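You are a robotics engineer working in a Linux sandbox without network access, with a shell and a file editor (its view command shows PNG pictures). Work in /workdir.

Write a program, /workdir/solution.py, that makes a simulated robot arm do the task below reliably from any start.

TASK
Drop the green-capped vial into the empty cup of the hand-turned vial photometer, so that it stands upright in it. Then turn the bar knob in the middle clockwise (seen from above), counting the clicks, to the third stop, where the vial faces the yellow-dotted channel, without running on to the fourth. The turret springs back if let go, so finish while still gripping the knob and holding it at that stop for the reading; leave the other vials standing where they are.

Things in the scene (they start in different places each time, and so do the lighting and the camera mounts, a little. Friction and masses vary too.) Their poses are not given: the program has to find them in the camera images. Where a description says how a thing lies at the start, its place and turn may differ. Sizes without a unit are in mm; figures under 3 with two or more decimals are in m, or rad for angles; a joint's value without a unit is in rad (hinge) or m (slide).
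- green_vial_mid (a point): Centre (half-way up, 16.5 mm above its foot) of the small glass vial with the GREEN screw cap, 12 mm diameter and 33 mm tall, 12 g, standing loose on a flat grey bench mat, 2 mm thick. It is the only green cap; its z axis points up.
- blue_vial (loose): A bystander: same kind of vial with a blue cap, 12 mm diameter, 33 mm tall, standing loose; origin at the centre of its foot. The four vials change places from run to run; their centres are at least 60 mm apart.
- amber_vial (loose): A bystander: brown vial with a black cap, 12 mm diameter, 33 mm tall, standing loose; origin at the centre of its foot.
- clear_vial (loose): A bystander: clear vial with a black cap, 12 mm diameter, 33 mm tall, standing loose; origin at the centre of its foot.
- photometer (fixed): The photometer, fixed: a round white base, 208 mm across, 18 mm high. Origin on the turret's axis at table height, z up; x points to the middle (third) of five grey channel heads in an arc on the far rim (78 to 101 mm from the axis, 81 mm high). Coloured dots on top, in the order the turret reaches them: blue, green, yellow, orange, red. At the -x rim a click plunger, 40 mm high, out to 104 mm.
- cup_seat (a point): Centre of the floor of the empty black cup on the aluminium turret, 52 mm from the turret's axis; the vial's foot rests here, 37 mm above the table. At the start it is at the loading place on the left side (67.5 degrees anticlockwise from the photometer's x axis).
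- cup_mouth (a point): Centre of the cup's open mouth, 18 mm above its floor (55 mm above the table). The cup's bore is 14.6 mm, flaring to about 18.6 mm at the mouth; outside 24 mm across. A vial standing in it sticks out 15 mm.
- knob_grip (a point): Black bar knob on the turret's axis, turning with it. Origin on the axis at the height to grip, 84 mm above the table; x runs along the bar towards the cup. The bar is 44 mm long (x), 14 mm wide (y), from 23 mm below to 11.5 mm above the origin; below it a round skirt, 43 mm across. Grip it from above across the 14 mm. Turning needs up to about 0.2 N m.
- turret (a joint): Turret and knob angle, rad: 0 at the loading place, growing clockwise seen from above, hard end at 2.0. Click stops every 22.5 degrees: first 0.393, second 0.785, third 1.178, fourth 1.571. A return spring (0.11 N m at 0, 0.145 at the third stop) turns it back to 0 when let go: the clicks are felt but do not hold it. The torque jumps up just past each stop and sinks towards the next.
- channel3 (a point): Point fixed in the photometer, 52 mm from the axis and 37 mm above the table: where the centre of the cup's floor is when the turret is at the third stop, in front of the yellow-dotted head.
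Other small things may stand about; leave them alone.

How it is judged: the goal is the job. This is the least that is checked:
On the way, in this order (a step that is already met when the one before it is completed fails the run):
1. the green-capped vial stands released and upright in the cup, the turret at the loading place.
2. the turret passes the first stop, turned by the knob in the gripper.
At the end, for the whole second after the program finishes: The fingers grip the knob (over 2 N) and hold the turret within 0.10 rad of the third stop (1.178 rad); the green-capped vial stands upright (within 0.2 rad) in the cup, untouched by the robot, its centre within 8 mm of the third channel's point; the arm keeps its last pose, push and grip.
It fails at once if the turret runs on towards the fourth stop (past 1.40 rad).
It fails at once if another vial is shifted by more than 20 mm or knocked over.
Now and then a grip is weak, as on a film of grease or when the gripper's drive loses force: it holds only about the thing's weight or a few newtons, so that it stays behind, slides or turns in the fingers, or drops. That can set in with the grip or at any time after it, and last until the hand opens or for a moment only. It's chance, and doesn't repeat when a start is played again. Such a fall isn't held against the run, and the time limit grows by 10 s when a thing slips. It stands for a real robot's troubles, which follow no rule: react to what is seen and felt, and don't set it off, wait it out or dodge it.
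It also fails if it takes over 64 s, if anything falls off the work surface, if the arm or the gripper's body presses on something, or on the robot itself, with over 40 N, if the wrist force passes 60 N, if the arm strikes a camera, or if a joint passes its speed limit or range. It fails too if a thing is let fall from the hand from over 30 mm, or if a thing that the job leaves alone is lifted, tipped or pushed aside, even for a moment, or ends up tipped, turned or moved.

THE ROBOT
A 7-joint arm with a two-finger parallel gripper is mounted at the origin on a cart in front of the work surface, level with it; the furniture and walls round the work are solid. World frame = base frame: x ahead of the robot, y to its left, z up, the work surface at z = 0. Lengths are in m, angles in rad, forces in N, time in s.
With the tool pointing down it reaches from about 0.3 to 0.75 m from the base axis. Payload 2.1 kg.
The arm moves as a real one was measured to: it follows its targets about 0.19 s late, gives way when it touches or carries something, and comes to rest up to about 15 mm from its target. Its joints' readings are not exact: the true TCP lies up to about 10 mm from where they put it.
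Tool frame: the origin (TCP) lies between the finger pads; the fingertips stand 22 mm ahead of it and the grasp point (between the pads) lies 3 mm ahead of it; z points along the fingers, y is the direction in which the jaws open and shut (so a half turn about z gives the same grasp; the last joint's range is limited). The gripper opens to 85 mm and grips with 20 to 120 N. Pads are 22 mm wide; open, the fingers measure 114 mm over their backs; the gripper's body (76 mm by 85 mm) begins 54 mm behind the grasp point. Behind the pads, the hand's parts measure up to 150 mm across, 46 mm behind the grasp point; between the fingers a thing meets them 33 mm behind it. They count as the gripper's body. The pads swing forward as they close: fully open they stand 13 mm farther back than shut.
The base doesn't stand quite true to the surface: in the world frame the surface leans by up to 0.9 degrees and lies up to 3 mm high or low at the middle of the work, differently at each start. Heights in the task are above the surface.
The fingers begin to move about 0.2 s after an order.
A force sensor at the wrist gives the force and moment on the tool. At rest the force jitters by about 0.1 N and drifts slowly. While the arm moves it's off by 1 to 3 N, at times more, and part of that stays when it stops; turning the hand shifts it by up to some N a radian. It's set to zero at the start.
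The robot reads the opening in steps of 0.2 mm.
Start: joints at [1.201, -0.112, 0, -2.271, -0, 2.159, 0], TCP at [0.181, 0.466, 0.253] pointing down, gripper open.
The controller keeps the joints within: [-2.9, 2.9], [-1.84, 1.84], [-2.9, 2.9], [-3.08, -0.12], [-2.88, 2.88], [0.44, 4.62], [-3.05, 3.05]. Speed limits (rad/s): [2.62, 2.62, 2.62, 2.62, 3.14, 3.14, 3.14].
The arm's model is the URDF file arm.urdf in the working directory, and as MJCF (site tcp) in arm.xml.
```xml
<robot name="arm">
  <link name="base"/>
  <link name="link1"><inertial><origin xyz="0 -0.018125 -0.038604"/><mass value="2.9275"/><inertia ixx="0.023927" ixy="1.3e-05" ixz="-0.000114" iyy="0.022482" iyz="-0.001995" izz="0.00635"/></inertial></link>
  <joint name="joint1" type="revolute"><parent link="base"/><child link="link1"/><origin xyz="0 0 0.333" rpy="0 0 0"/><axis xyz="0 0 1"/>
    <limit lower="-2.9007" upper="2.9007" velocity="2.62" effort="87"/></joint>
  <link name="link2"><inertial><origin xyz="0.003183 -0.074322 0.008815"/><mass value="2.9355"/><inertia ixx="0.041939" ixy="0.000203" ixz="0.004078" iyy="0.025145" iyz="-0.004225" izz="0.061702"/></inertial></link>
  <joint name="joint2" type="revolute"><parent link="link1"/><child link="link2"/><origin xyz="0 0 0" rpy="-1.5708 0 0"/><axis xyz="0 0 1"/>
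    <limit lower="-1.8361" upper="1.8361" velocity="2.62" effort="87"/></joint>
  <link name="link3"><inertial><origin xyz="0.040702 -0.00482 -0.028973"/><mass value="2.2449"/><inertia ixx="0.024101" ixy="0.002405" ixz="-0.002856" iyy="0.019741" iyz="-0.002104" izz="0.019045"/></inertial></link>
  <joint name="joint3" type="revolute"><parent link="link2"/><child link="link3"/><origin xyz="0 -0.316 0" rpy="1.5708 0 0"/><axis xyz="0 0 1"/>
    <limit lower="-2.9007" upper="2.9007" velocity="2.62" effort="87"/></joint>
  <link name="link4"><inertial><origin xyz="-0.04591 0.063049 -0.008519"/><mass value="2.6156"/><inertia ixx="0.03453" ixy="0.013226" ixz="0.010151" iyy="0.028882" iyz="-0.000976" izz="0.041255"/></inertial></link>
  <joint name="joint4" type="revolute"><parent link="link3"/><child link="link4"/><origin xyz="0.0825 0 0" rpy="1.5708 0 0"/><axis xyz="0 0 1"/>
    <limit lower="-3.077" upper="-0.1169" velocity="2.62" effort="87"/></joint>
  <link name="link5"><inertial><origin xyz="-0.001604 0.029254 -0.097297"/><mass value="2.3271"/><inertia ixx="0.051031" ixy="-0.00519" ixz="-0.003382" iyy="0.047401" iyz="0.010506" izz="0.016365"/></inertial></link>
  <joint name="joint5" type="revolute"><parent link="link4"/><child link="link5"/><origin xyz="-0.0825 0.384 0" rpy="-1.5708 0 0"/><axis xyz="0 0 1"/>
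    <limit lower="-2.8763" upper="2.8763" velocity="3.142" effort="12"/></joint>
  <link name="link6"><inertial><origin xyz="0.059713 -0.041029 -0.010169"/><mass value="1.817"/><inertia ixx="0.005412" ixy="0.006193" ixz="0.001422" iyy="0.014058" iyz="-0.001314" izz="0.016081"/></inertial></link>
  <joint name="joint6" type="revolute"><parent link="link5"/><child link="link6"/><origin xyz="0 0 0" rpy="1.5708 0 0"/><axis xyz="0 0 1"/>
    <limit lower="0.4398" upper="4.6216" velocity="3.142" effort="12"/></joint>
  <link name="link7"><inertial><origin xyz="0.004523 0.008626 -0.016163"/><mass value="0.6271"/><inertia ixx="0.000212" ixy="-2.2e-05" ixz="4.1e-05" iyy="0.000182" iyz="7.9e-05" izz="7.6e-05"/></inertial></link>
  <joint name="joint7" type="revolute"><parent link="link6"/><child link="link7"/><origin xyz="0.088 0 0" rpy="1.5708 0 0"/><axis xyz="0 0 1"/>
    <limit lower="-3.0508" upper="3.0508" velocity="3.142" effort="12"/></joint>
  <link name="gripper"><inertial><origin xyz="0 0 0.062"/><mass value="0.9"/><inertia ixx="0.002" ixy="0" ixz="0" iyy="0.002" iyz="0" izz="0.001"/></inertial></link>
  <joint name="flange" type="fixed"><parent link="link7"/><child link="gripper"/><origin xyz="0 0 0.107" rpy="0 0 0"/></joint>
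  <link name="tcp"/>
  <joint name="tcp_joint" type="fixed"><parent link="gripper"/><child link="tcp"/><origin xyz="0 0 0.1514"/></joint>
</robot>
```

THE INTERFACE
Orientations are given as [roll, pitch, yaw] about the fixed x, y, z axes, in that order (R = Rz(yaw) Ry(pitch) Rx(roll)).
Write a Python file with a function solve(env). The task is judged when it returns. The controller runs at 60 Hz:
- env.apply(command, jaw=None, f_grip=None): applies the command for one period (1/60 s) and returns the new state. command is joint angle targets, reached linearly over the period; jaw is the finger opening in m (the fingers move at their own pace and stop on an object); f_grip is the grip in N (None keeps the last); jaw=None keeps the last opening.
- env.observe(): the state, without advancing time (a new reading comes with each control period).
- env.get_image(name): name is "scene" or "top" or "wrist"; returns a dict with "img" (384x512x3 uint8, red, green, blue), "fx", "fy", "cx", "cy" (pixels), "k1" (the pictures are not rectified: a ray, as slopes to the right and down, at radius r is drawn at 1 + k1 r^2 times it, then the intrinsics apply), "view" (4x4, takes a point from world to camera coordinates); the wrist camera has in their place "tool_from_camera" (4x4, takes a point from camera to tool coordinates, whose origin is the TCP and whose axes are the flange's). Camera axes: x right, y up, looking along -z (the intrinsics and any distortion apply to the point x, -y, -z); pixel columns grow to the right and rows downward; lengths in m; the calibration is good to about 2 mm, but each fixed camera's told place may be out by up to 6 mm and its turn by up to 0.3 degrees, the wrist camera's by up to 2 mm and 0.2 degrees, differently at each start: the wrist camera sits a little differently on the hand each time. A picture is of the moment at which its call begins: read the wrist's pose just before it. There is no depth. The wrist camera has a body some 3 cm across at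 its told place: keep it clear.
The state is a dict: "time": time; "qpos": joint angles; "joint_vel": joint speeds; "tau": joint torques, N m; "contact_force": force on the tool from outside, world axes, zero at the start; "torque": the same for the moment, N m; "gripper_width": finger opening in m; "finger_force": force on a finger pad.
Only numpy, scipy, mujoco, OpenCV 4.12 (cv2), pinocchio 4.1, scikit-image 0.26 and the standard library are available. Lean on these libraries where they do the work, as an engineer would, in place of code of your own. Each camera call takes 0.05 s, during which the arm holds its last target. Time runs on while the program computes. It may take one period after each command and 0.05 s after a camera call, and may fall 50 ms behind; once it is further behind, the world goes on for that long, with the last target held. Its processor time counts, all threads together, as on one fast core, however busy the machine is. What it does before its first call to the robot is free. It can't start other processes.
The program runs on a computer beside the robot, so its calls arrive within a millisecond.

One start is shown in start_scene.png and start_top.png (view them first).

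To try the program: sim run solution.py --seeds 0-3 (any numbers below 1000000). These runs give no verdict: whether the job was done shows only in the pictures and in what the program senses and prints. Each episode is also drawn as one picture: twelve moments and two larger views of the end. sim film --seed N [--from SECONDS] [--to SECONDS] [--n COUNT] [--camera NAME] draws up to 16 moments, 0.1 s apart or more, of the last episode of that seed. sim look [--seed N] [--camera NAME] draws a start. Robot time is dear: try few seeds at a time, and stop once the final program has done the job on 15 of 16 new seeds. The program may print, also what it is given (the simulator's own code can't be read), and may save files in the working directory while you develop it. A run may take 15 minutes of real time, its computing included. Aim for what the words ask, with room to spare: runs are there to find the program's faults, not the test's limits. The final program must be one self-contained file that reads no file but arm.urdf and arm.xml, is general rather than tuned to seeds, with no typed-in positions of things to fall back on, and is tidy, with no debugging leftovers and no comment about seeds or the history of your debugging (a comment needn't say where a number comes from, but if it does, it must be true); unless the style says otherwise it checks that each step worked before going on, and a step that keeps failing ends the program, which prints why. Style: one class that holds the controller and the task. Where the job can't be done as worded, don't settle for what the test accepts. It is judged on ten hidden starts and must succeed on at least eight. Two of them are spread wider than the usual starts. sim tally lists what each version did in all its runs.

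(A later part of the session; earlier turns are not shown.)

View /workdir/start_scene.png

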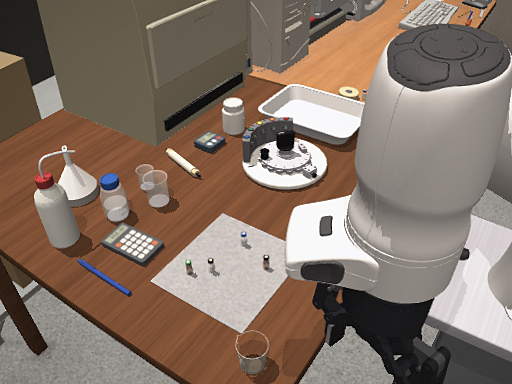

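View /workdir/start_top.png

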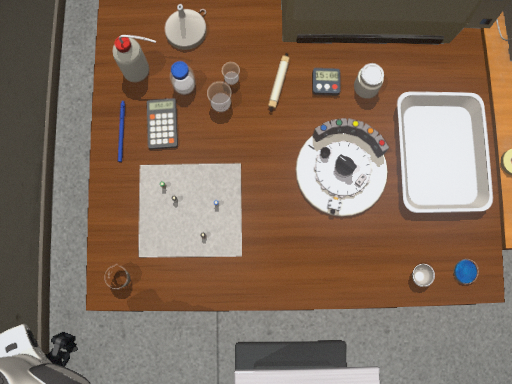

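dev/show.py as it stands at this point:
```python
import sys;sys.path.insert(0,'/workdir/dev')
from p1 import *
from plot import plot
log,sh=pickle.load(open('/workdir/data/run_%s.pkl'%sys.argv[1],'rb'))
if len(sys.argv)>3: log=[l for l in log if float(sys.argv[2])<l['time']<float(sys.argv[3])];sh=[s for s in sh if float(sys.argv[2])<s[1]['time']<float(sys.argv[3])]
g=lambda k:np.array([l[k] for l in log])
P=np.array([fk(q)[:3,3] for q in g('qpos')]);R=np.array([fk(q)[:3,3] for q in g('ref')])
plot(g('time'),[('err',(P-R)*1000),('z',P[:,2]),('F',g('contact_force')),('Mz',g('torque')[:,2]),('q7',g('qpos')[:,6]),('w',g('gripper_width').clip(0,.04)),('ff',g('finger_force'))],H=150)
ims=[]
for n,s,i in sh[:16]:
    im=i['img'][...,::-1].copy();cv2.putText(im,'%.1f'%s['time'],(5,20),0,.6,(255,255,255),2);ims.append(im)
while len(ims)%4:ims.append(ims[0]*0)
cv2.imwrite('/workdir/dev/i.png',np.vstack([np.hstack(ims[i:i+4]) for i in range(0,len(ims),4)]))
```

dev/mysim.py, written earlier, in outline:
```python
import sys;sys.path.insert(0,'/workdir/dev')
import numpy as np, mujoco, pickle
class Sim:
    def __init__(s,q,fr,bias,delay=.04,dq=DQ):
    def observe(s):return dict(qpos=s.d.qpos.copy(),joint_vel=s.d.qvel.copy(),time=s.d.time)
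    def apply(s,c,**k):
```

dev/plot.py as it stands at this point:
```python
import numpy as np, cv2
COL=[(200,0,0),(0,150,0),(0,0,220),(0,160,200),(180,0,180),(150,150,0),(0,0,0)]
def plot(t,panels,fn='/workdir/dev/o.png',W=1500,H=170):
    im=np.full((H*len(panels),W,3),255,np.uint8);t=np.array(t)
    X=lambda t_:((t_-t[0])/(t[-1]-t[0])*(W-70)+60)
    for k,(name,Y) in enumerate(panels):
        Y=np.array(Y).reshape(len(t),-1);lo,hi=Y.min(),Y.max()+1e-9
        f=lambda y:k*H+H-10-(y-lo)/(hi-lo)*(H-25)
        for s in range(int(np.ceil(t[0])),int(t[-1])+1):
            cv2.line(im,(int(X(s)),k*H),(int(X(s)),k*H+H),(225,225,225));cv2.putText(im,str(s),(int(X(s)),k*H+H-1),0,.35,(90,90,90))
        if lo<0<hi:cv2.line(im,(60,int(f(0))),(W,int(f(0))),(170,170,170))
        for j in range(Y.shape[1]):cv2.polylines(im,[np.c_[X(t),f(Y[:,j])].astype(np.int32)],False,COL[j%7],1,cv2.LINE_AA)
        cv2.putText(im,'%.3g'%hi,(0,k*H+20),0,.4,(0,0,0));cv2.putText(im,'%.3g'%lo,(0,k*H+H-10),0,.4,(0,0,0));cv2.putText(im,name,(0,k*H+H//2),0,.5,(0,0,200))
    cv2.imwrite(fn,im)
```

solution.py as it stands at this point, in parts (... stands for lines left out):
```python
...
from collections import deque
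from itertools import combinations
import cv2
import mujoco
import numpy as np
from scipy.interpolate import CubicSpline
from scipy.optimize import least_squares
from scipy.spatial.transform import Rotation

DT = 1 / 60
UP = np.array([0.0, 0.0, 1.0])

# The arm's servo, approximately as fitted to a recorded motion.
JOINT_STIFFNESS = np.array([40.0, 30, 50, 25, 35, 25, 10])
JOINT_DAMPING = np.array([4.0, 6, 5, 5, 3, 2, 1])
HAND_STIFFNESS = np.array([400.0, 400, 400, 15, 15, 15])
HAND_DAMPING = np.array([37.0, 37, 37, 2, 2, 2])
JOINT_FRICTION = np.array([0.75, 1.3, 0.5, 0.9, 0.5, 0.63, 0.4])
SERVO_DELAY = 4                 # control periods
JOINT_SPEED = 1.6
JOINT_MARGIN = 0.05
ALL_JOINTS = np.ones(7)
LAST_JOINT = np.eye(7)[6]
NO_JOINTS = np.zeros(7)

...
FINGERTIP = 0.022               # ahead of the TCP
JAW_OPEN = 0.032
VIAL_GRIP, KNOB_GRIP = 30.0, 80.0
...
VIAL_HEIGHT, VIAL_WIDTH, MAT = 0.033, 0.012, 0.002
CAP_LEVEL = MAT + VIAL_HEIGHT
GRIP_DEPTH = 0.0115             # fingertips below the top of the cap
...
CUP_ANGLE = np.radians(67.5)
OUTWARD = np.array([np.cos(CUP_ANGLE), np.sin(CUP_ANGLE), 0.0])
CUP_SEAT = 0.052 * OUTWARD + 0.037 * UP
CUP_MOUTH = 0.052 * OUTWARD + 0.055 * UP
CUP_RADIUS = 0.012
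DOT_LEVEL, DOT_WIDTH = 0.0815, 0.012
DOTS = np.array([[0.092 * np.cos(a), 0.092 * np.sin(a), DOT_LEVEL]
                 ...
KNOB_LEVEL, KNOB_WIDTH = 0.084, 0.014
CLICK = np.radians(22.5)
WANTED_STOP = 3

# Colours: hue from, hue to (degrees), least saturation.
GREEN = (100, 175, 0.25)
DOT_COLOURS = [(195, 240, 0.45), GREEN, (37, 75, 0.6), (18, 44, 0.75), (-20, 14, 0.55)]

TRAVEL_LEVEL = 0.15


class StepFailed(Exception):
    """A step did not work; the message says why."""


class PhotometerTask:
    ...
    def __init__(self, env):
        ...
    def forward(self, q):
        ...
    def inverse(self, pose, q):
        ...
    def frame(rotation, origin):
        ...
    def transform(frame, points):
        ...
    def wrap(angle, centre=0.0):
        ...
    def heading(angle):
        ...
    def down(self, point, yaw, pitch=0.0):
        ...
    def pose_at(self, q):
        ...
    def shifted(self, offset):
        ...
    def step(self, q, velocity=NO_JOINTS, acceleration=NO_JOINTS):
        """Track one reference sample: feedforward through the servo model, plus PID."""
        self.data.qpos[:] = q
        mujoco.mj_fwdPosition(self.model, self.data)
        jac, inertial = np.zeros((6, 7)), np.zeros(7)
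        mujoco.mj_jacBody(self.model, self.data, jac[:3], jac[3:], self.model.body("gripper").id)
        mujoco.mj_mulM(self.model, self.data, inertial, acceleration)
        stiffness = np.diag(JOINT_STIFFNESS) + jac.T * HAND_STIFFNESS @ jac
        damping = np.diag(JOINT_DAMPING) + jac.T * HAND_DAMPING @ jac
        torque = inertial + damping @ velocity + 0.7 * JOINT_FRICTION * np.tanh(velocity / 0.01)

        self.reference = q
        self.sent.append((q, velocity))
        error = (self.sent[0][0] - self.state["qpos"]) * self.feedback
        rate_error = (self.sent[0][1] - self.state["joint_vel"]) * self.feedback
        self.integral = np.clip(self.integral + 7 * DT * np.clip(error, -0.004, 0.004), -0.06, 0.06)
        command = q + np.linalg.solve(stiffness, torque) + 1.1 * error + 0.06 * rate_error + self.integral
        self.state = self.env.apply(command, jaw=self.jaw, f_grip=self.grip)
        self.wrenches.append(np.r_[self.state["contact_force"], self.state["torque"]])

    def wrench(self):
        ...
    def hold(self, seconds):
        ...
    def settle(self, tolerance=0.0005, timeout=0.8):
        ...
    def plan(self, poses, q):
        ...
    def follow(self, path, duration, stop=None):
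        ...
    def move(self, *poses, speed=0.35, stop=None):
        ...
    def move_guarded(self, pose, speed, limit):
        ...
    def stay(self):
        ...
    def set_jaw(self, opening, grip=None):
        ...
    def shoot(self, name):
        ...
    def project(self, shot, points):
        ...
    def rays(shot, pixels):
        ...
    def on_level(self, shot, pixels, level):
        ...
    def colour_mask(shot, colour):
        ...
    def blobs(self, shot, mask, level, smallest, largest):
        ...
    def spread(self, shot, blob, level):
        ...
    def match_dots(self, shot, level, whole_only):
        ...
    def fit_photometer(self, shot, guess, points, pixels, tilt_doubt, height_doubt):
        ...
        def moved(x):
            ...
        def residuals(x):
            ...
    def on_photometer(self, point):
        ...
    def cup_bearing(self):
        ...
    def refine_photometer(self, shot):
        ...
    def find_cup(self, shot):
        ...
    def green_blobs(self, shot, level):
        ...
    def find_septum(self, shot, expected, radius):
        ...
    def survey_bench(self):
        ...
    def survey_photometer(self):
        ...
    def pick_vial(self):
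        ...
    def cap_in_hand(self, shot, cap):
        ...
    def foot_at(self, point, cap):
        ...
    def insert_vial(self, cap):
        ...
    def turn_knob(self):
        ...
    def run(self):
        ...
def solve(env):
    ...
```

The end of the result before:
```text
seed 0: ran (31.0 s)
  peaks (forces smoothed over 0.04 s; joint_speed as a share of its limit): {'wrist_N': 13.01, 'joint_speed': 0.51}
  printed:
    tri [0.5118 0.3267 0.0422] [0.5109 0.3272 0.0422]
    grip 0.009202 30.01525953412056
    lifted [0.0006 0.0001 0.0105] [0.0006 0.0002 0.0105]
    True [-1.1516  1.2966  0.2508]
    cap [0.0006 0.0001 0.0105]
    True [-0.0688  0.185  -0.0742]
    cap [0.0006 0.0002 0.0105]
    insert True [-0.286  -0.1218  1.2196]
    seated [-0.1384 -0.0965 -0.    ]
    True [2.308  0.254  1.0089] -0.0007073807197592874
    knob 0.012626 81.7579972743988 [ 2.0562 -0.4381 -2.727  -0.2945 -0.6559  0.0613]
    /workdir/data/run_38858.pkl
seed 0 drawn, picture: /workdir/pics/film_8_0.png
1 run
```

```bash
cd /workdir; python3 dev/show.py 38858
```

View /workdir/dev/o.png

View /workdir/dev/i.png

View /workdir/pics/film_8_0.png

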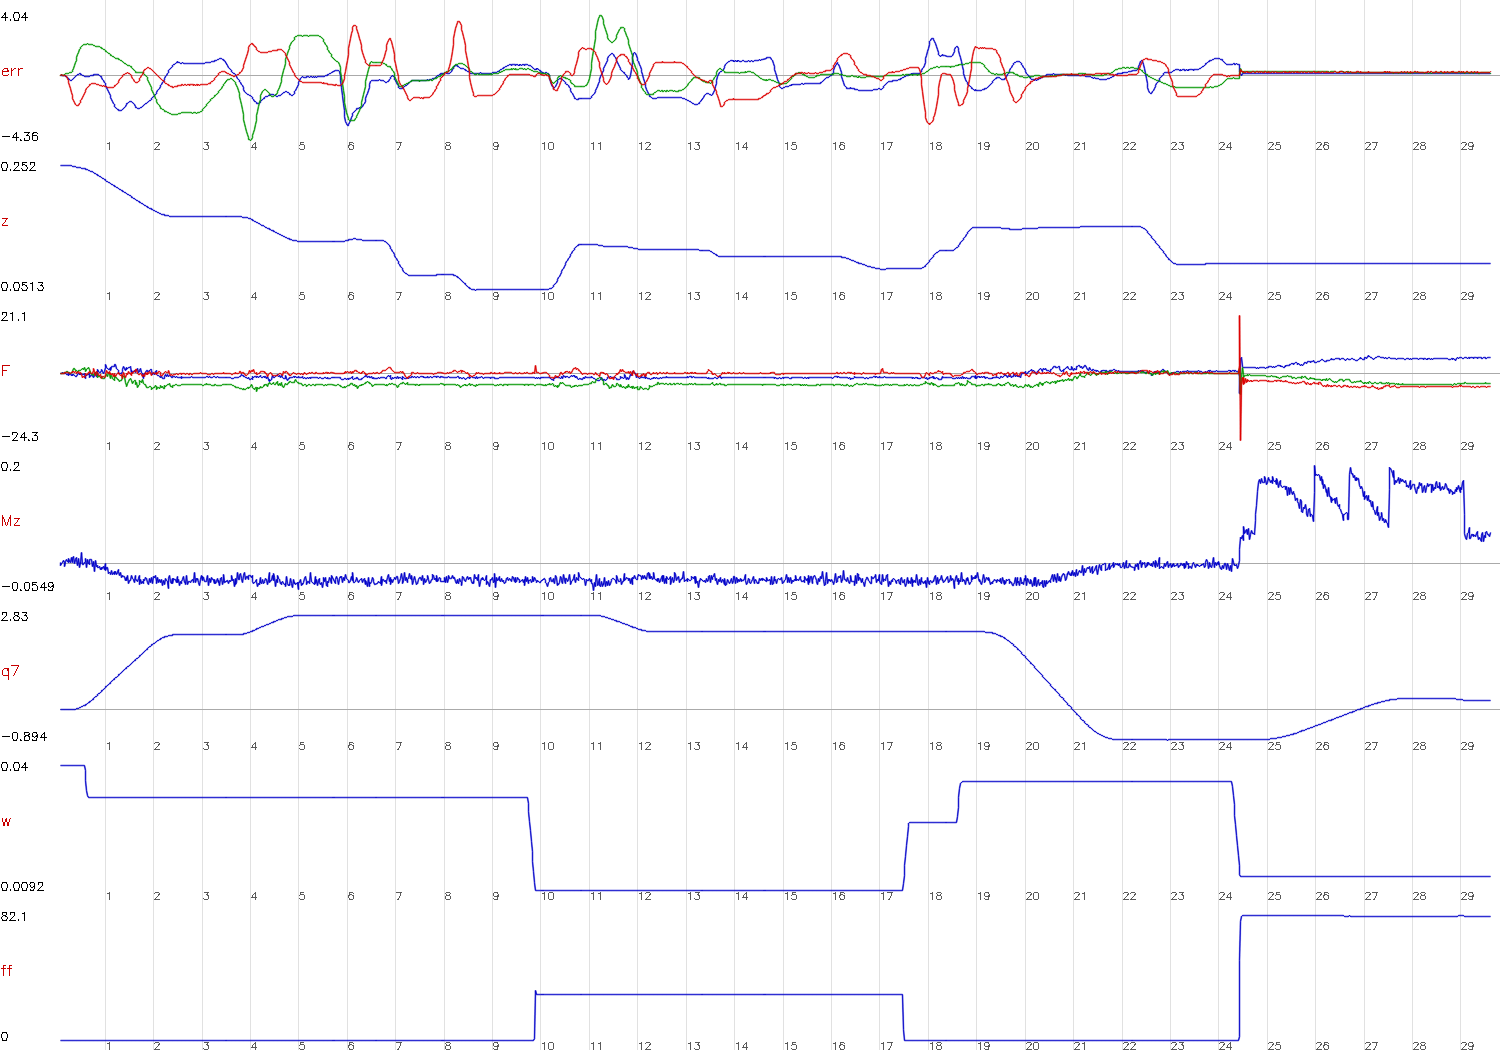

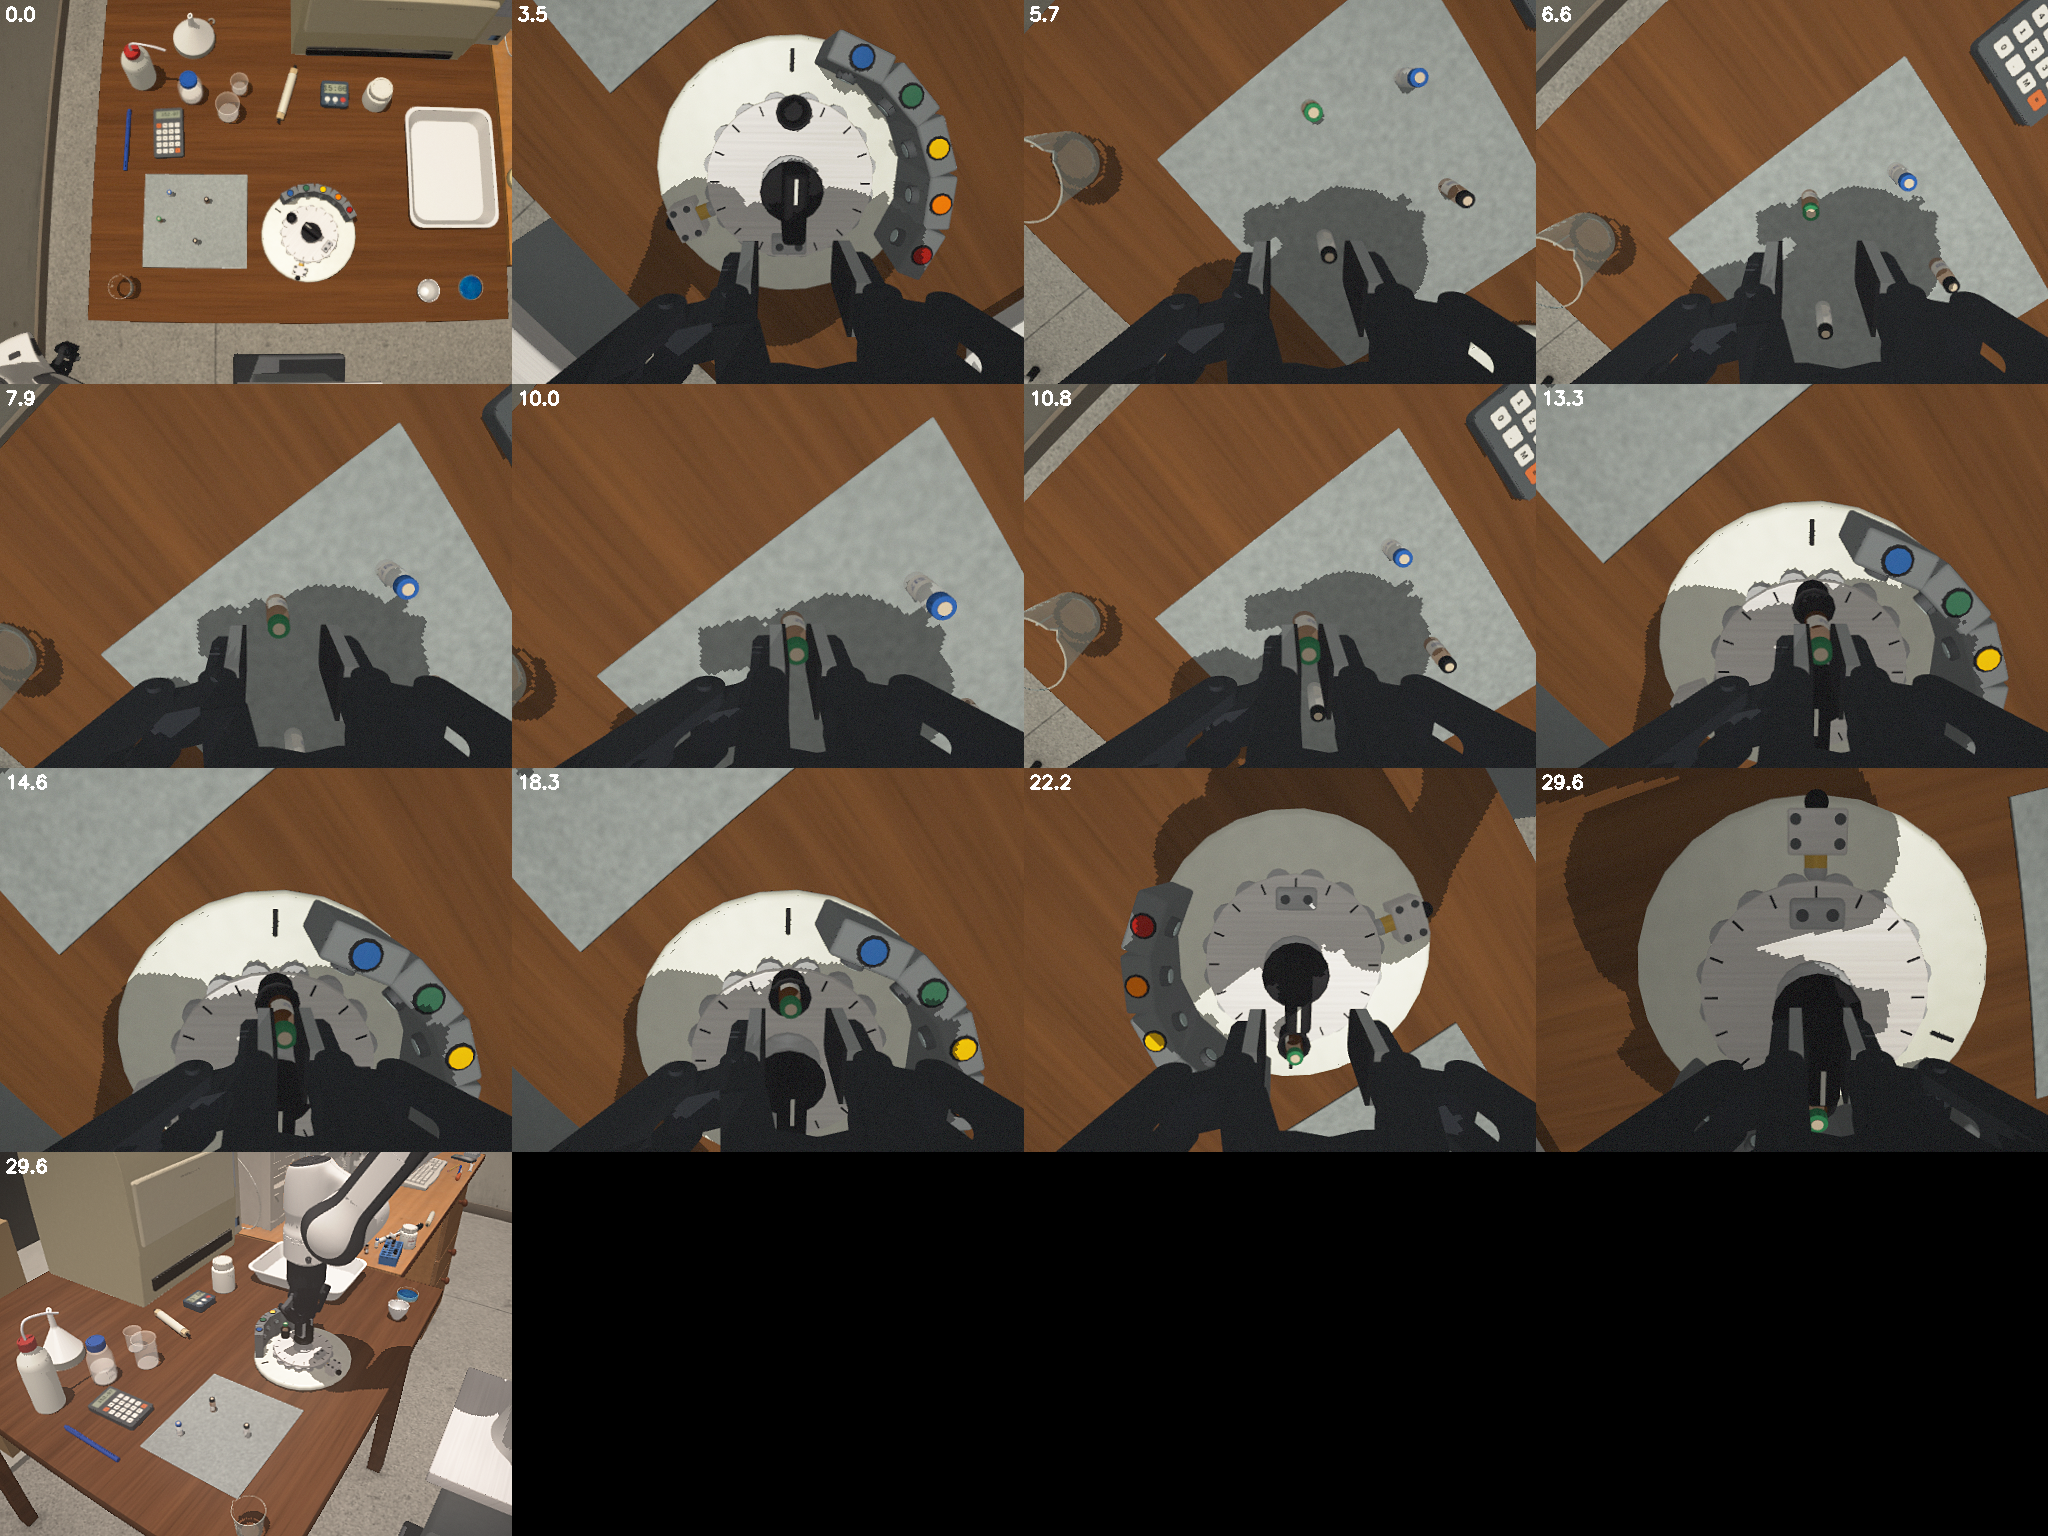

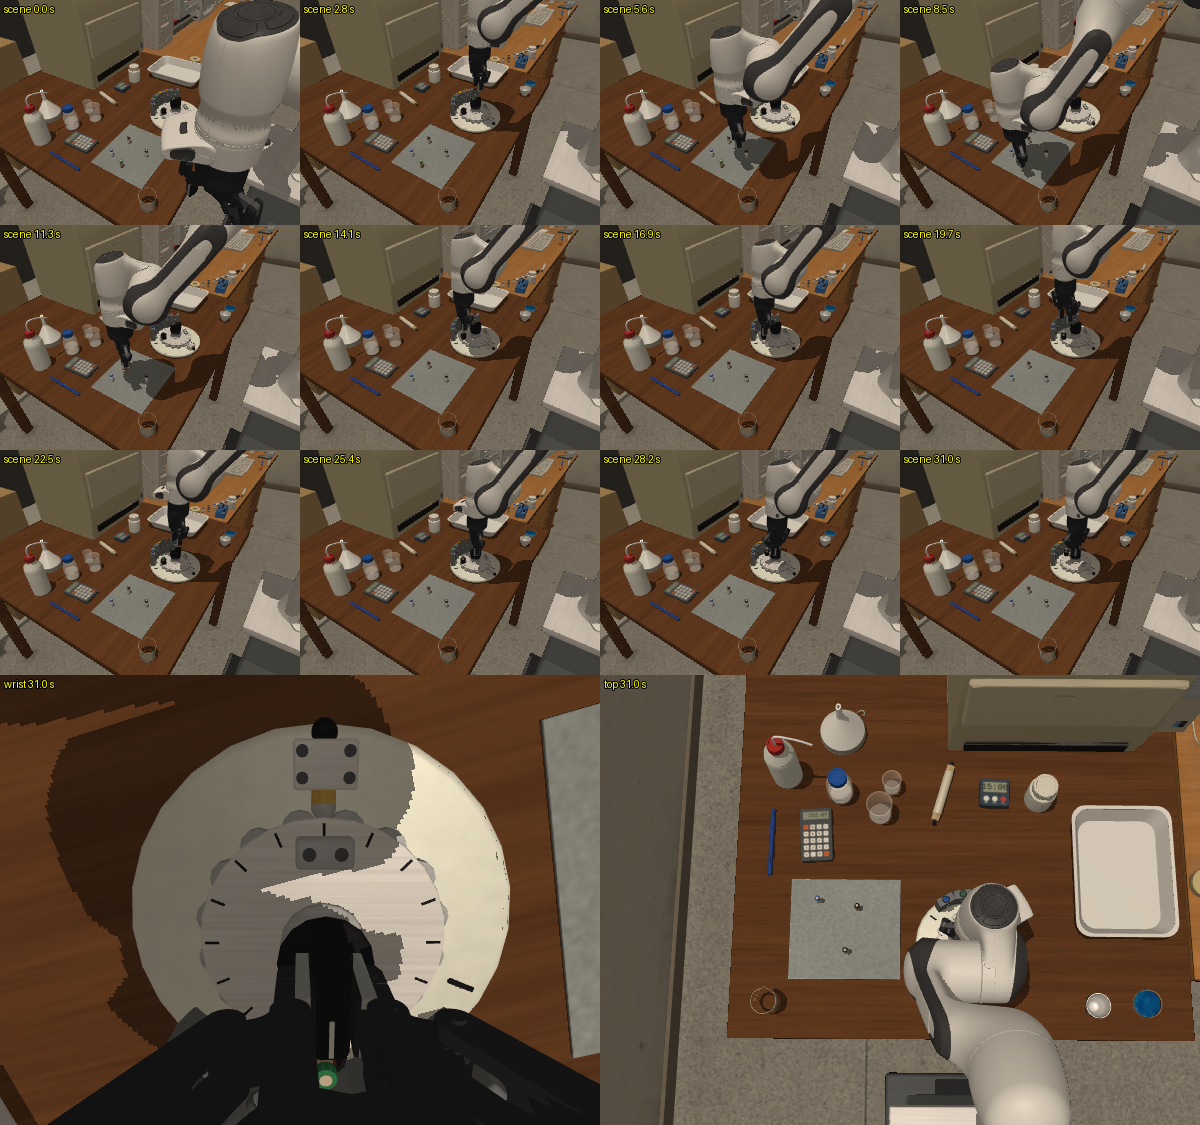

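```bash
cd /workdir; cat > dev/fit2.py <<'E'
import sys;sys.path.insert(0,'/workdir/dev')
from mysim import *
from scipy.optimize import least_squares
from plot import plot
from multiprocessing import Pool
np.set_printoptions(precision=3,suppress=True,linewidth=150)
log,sh=pickle.load(open('data/run_38858.pkl','rb'));log=[l for l in log if l['time']<22]
g=lambda k:np.array([l[k] for l in log]);t=g('time');q=g('qpos');c=g('cmd')
def run(x,dl):
    S=Sim(q[0],np.abs(x[:7]),x[7:14],dl,np.abs(x[14:]));o=[];tp=t[0]
    for ti,ci in zip(t,c):
        for k in range(int(round((ti-tp)*60))-1):S.apply(S.c)
        o.append(S.apply(ci)['qpos']);tp=ti
    return np.array(o)
def f(dl):
    x=np.r_[.75,1.3,.5,.9,.5,.63,.4,0,-1.3,.1,.55,0,0,0,DQ]
    r=least_squares(lambda z:(run(z-3,dl)-q).ravel(),x+3,diff_step=1e-2,max_nfev=10,loss='soft_l1',f_scale=.002)
    print(dl,r.x-3,r.fun.reshape(-1,7).std(0)*1000,flush=True);return r.fun.reshape(-1,7)
R=Pool(4).map(f,[.055,.065,.075,.085])
e=g('ref')-q
plot(t,[('j%d'%(j+1),np.c_[R[1][:,j],e[:,j],g('joint_vel')[:,j].clip(-.05,.05)/10]) for j in range(7)])
E
python3 dev/fit2.py
```

View /workdir/dev/o.png

```text
0.065 [ 0.709  1.127  0.65   0.829  0.85   0.602  0.393  0.233 -1.384  0.208  0.649 -0.014  0.144 -0.023  5.82   7.07   5.043  6.028  2.978  2.524  1.339] [0.508 1.892 0.583 1.365 0.239 0.783 0.673]
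0.085 [ 0.818  1.025  0.541  0.786  0.959  0.616  0.429  0.296 -1.422  0.266  0.67  -0.114  0.147 -0.056  4.338  6.844  5.394  5.558  1.391  2.188  0.878] [1.935 2.153 2.19  2.127 2.327 1.358 2.094]
0.075 [ 0.882  1.206  0.494  0.861  1.594  0.626  0.42   0.222 -1.404  0.196  0.678  0.284  0.144 -0.018  4.513  6.21   5.006  5.328  2.985  2.214  1.057] [1.19  2.118 1.441 1.792 3.681 1.042 1.55 ]
0.055 [ 0.894  1.269  0.547  0.889  1.365  0.618  0.387  0.194 -1.372  0.18   0.634  0.235  0.132  0.005  5.08   6.576  5.013  5.796  3.003  2.432  1.551] [3.636 2.74  0.947 2.277 3.68  1.377 2.514]
```

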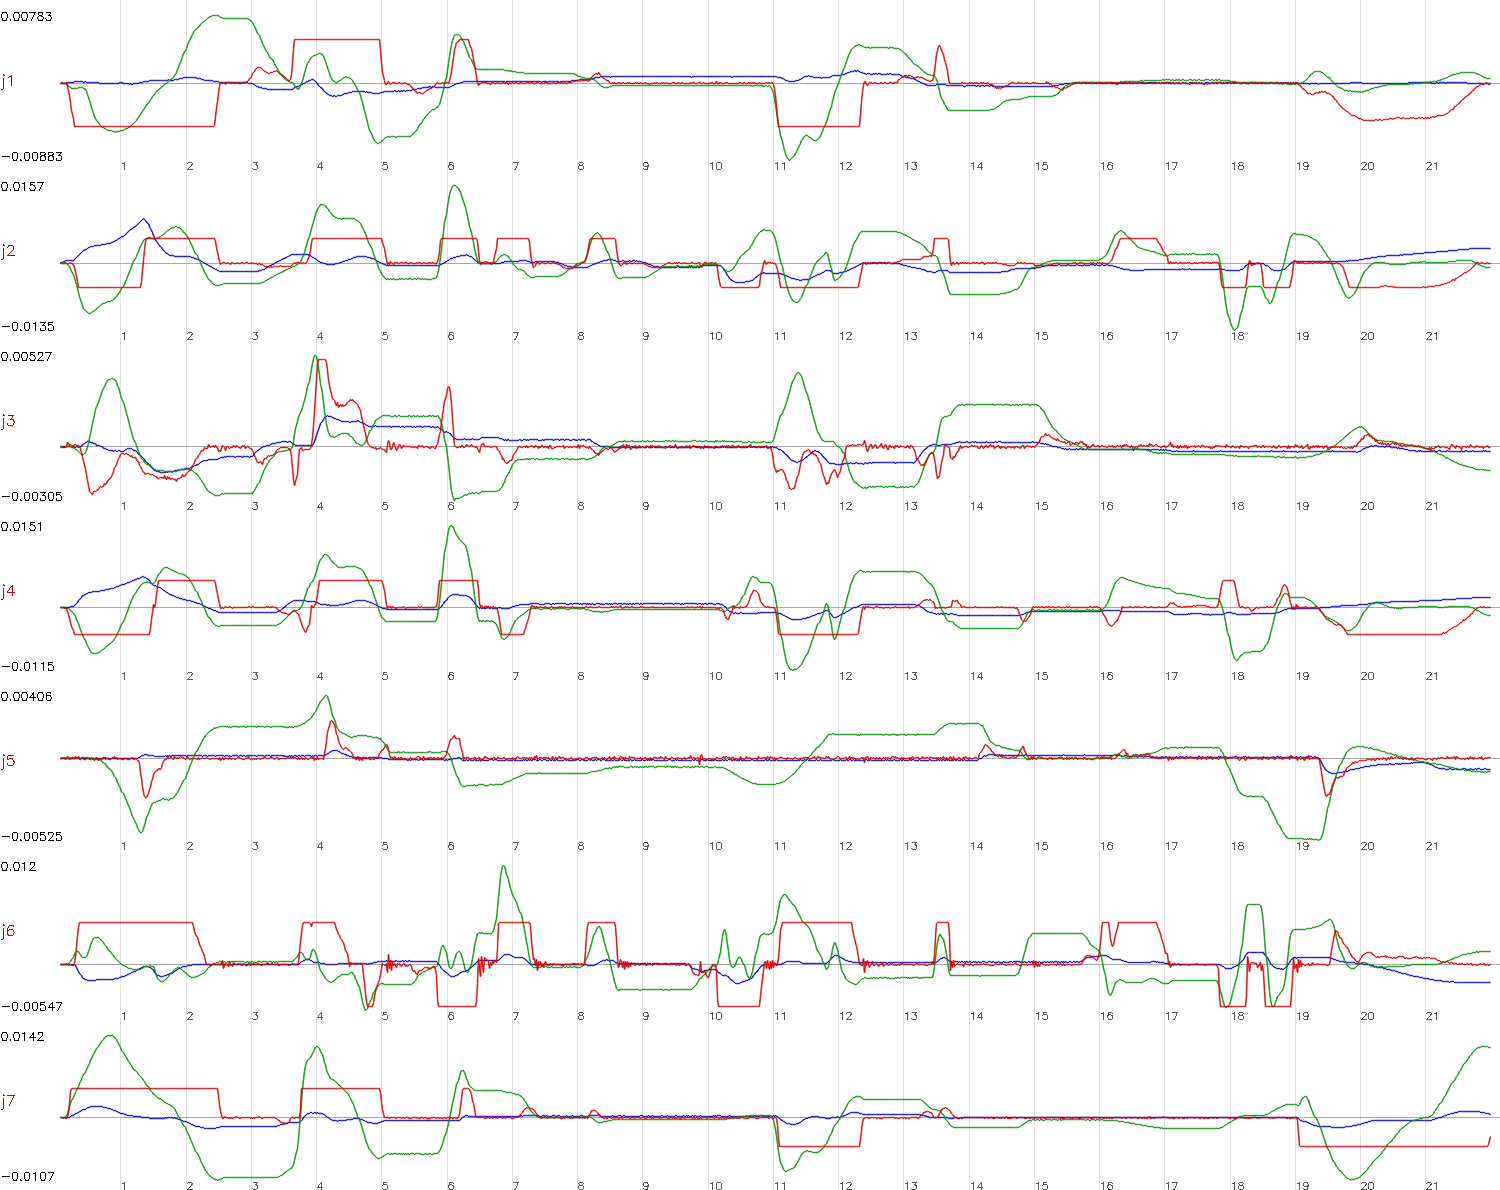

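```bash
cd /workdir; python3 - <<'E'
s=open('solution.py').read()
s=s.replace("[4.0, 6, 5, 5, 3, 2, 1]","[5.8, 7, 5, 6, 3, 2.5, 1.3]").replace("[0.75, 1.3, 0.5, 0.9, 0.5, 0.63, 0.4]","[0.7, 1.15, 0.6, 0.85, 0.8, 0.6, 0.4]").replace("SERVO_DELAY = 4 ","SERVO_DELAY = 5 ")
s=s.replace("""        self.integral = np.clip(self.integral + 7 * DT * np.clip(error, -0.004, 0.004), -0.06, 0.06)
""","""        stuck = np.abs(self.state["joint_vel"]) < 0.003
        breakaway = np.linalg.solve(stiffness, G[4] * stuck * JOINT_FRICTION * np.clip(error / (G[5]*.001), -1, 1))
        self.integral = np.clip(self.integral + DT * (G[1] * np.clip(error, -0.004, 0.004) + breakaway), -0.06, 0.06)
""").replace("1.1 * error + 0.06 * rate","G[0] * error + G[2] * rate").replace("0.7 * JOINT_FRICTION * np.tanh","G[3] * JOINT_FRICTION * np.tanh").replace("TRAVEL_LEVEL = 0.15","TRAVEL_LEVEL = 0.15\nG=[1.1,7,.06,.7,0,2]")
open('solution.py','w').write(s)
E
cat > dev/tune2.py <<'E'
import sys;sys.path[:0]=['/workdir/dev','/workdir']
from mysim import *
import solution as so
from multiprocessing import Pool
FR=np.array([.71,1.13,.65,.83,.85,.6,.39]);BI=np.array([.23,-1.38,.2,.65,0,.14,0]);D=np.array([5.8,7,5,6,3,2.5,1.3])
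class E(Sim):
    def observe(s):return dict(super().observe(),contact_force=np.zeros(3),torque=np.zeros(3),gripper_width=0)
def ev(G):
    so.G[:]=G;out=[]
    for fs,dl,dx in[(1,.065,0),(.7,.075,.05),(1.3,.06,-.05)]:
        e=E(np.array([1.201,-.112,0,-2.271,0,2.159,0]),FR*fs,BI,dl,D);t=so.PhotometerTask(e);ts=[];er=[];tr=[]
        def err():return (t.forward(t.state['qpos'])[:3,3]-t.forward(t.sent[0][0])[:3,3])*1000
        for p,sp in[([.5,0,.17],.5),([.5,.25,.13],.35),([.53,.32,.13],.35),([.53,.32,.07],.35),([.531,.319,.046],.06),([.53,.32,.12],.2),([.5,.05,.115],.3),([.501,.051,.105],.05),([.501,.0505,.103],.05),([.501,.0505,.082],.025)]:
            t.move(t.down(np.array(p)+[dx,0,0],-1.8),speed=sp,stop=(lambda:tr.append(np.linalg.norm(err()[:2]))) if sp<.1 else None);t0=e.d.time;t.settle();ts.append(e.d.time-t0);er.append(np.linalg.norm(err()));t.hold(.1)
        t.hold(1.5)
        out.append([np.mean(ts),np.mean(er),np.max(er),np.mean(tr),np.max(tr),np.linalg.norm(err())])
    return np.array(out)
np.set_printoptions(precision=2,suppress=True,linewidth=150)
import itertools
L=[[kp,ki,.06,ff,b,e0] for kp,ki in((1.1,7),(1.1,4),(1.6,7)) for ff in(.7,.9) for b,e0 in((0,2),(4,2),(8,2),(8,4))]
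for G,r in zip(L,Pool(4).map(ev,L)):print(G,r.mean(0),r.max(0))
E
OMP_NUM_THREADS=1 python3 dev/tune2.py
```

```text
[1.1, 7, 0.06, 0.7, 0, 2] [0.73 1.01 2.67 1.06 2.3  0.12] [0.81 1.33 4.29 1.47 2.94 0.18]
[1.1, 7, 0.06, 0.7, 4, 2] [0.71 0.82 1.69 0.89 2.06 0.52] [0.78 0.91 2.15 1.06 2.87 0.8 ]
[1.1, 7, 0.06, 0.7, 8, 2] [0.75 1.08 2.6  1.26 3.08 2.56] [0.79 1.13 3.47 1.35 3.64 3.13]
[1.1, 7, 0.06, 0.7, 8, 4] [0.78 1.01 2.24 0.93 2.11 0.94] [0.81 1.38 2.85 1.32 2.8  1.78]
[1.1, 7, 0.06, 0.9, 0, 2] [0.72 0.96 2.35 0.87 1.76 0.21] [0.87 1.25 3.43 0.99 1.92 0.42]
[1.1, 7, 0.06, 0.9, 4, 2] [0.68 0.77 1.34 0.89 2.51 0.69] [0.7  0.83 1.48 1.01 2.76 1.28]
[1.1, 7, 0.06, 0.9, 8, 2] [0.83 1.26 1.98 1.3  3.14 2.08] [0.88 1.38 2.18 1.75 4.1  2.56]
[1.1, 7, 0.06, 0.9, 8, 4] [0.75 0.95 1.69 0.96 2.34 1.41] [0.77 1.27 2.42 1.36 3.41 2.99]
[1.1, 4, 0.06, 0.7, 0, 2] [0.63 0.79 1.65 0.62 1.72 0.22] [0.76 1.26 3.1  0.87 2.95 0.48]
[1.1, 4, 0.06, 0.7, 4, 2] [0.68 0.69 1.87 0.61 2.37 0.67] [0.77 0.84 2.52 0.62 2.86 1.31]
[1.1, 4, 0.06, 0.7, 8, 2] [0.89 1.36 3.06 1.33 3.23 1.76] [0.92 1.37 3.74 1.54 4.25 2.23]
[1.1, 4, 0.06, 0.7, 8, 4] [0.72 0.77 1.47 0.74 1.98 1.06] [0.75 0.88 1.61 0.94 2.16 2.06]
[1.1, 4, 0.06, 0.9, 0, 2] [0.73 0.76 1.42 0.63 1.34 0.21] [0.84 0.93 1.84 0.8  1.91 0.26]
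[1.1, 4, 0.06, 0.9, 4, 2] [0.81 0.71 1.38 0.94 2.29 0.44] [0.82 0.77 1.6  1.13 3.06 0.76]
[1.1, 4, 0.06, 0.9, 8, 2] [0.89 1.1  1.81 1.09 2.26 1.79] [0.92 1.24 2.14 1.3  2.82 2.62]
[1.1, 4, 0.06, 0.9, 8, 4] [0.77 0.93 1.54 1.02 2.71 0.72] [0.87 1.   1.68 1.1  3.21 1.49]
[1.6, 7, 0.06, 0.7, 0, 2] [0.58 0.59 1.01 0.63 1.42 0.13] [0.87 0.88 1.79 0.95 2.14 0.2 ]
[1.6, 7, 0.06, 0.7, 4, 2] [0.68 0.6  1.16 0.61 1.85 0.51] [0.75 0.68 1.51 0.78 2.12 0.9 ]
[1.6, 7, 0.06, 0.7, 8, 2] [0.84 1.04 1.96 1.14 2.96 1.92] [0.92 1.16 2.3  1.3  3.61 2.94]
[1.6, 7, 0.06, 0.7, 8, 4] [0.87 0.96 1.85 0.78 2.56 1.07] [0.89 1.02 2.1  1.06 3.06 1.5 ]
[1.6, 7, 0.06, 0.9, 0, 2] [0.63 0.65 1.33 0.57 1.42 0.11] [0.74 0.83 2.18 0.78 2.35 0.12]
[1.6, 7, 0.06, 0.9, 4, 2] [0.69 0.59 0.97 0.67 1.96 0.73] [0.76 0.69 1.08 0.81 2.77 1.01]
[1.6, 7, 0.06, 0.9, 8, 2] [0.89 1.24 2.07 1.09 2.59 2.08] [0.92 1.5  2.51 1.16 2.66 2.99]
[1.6, 7, 0.06, 0.9, 8, 4] [0.78 0.74 1.3  0.8  1.94 0.75] [0.86 0.88 1.48 0.98 2.32 1.35]
```

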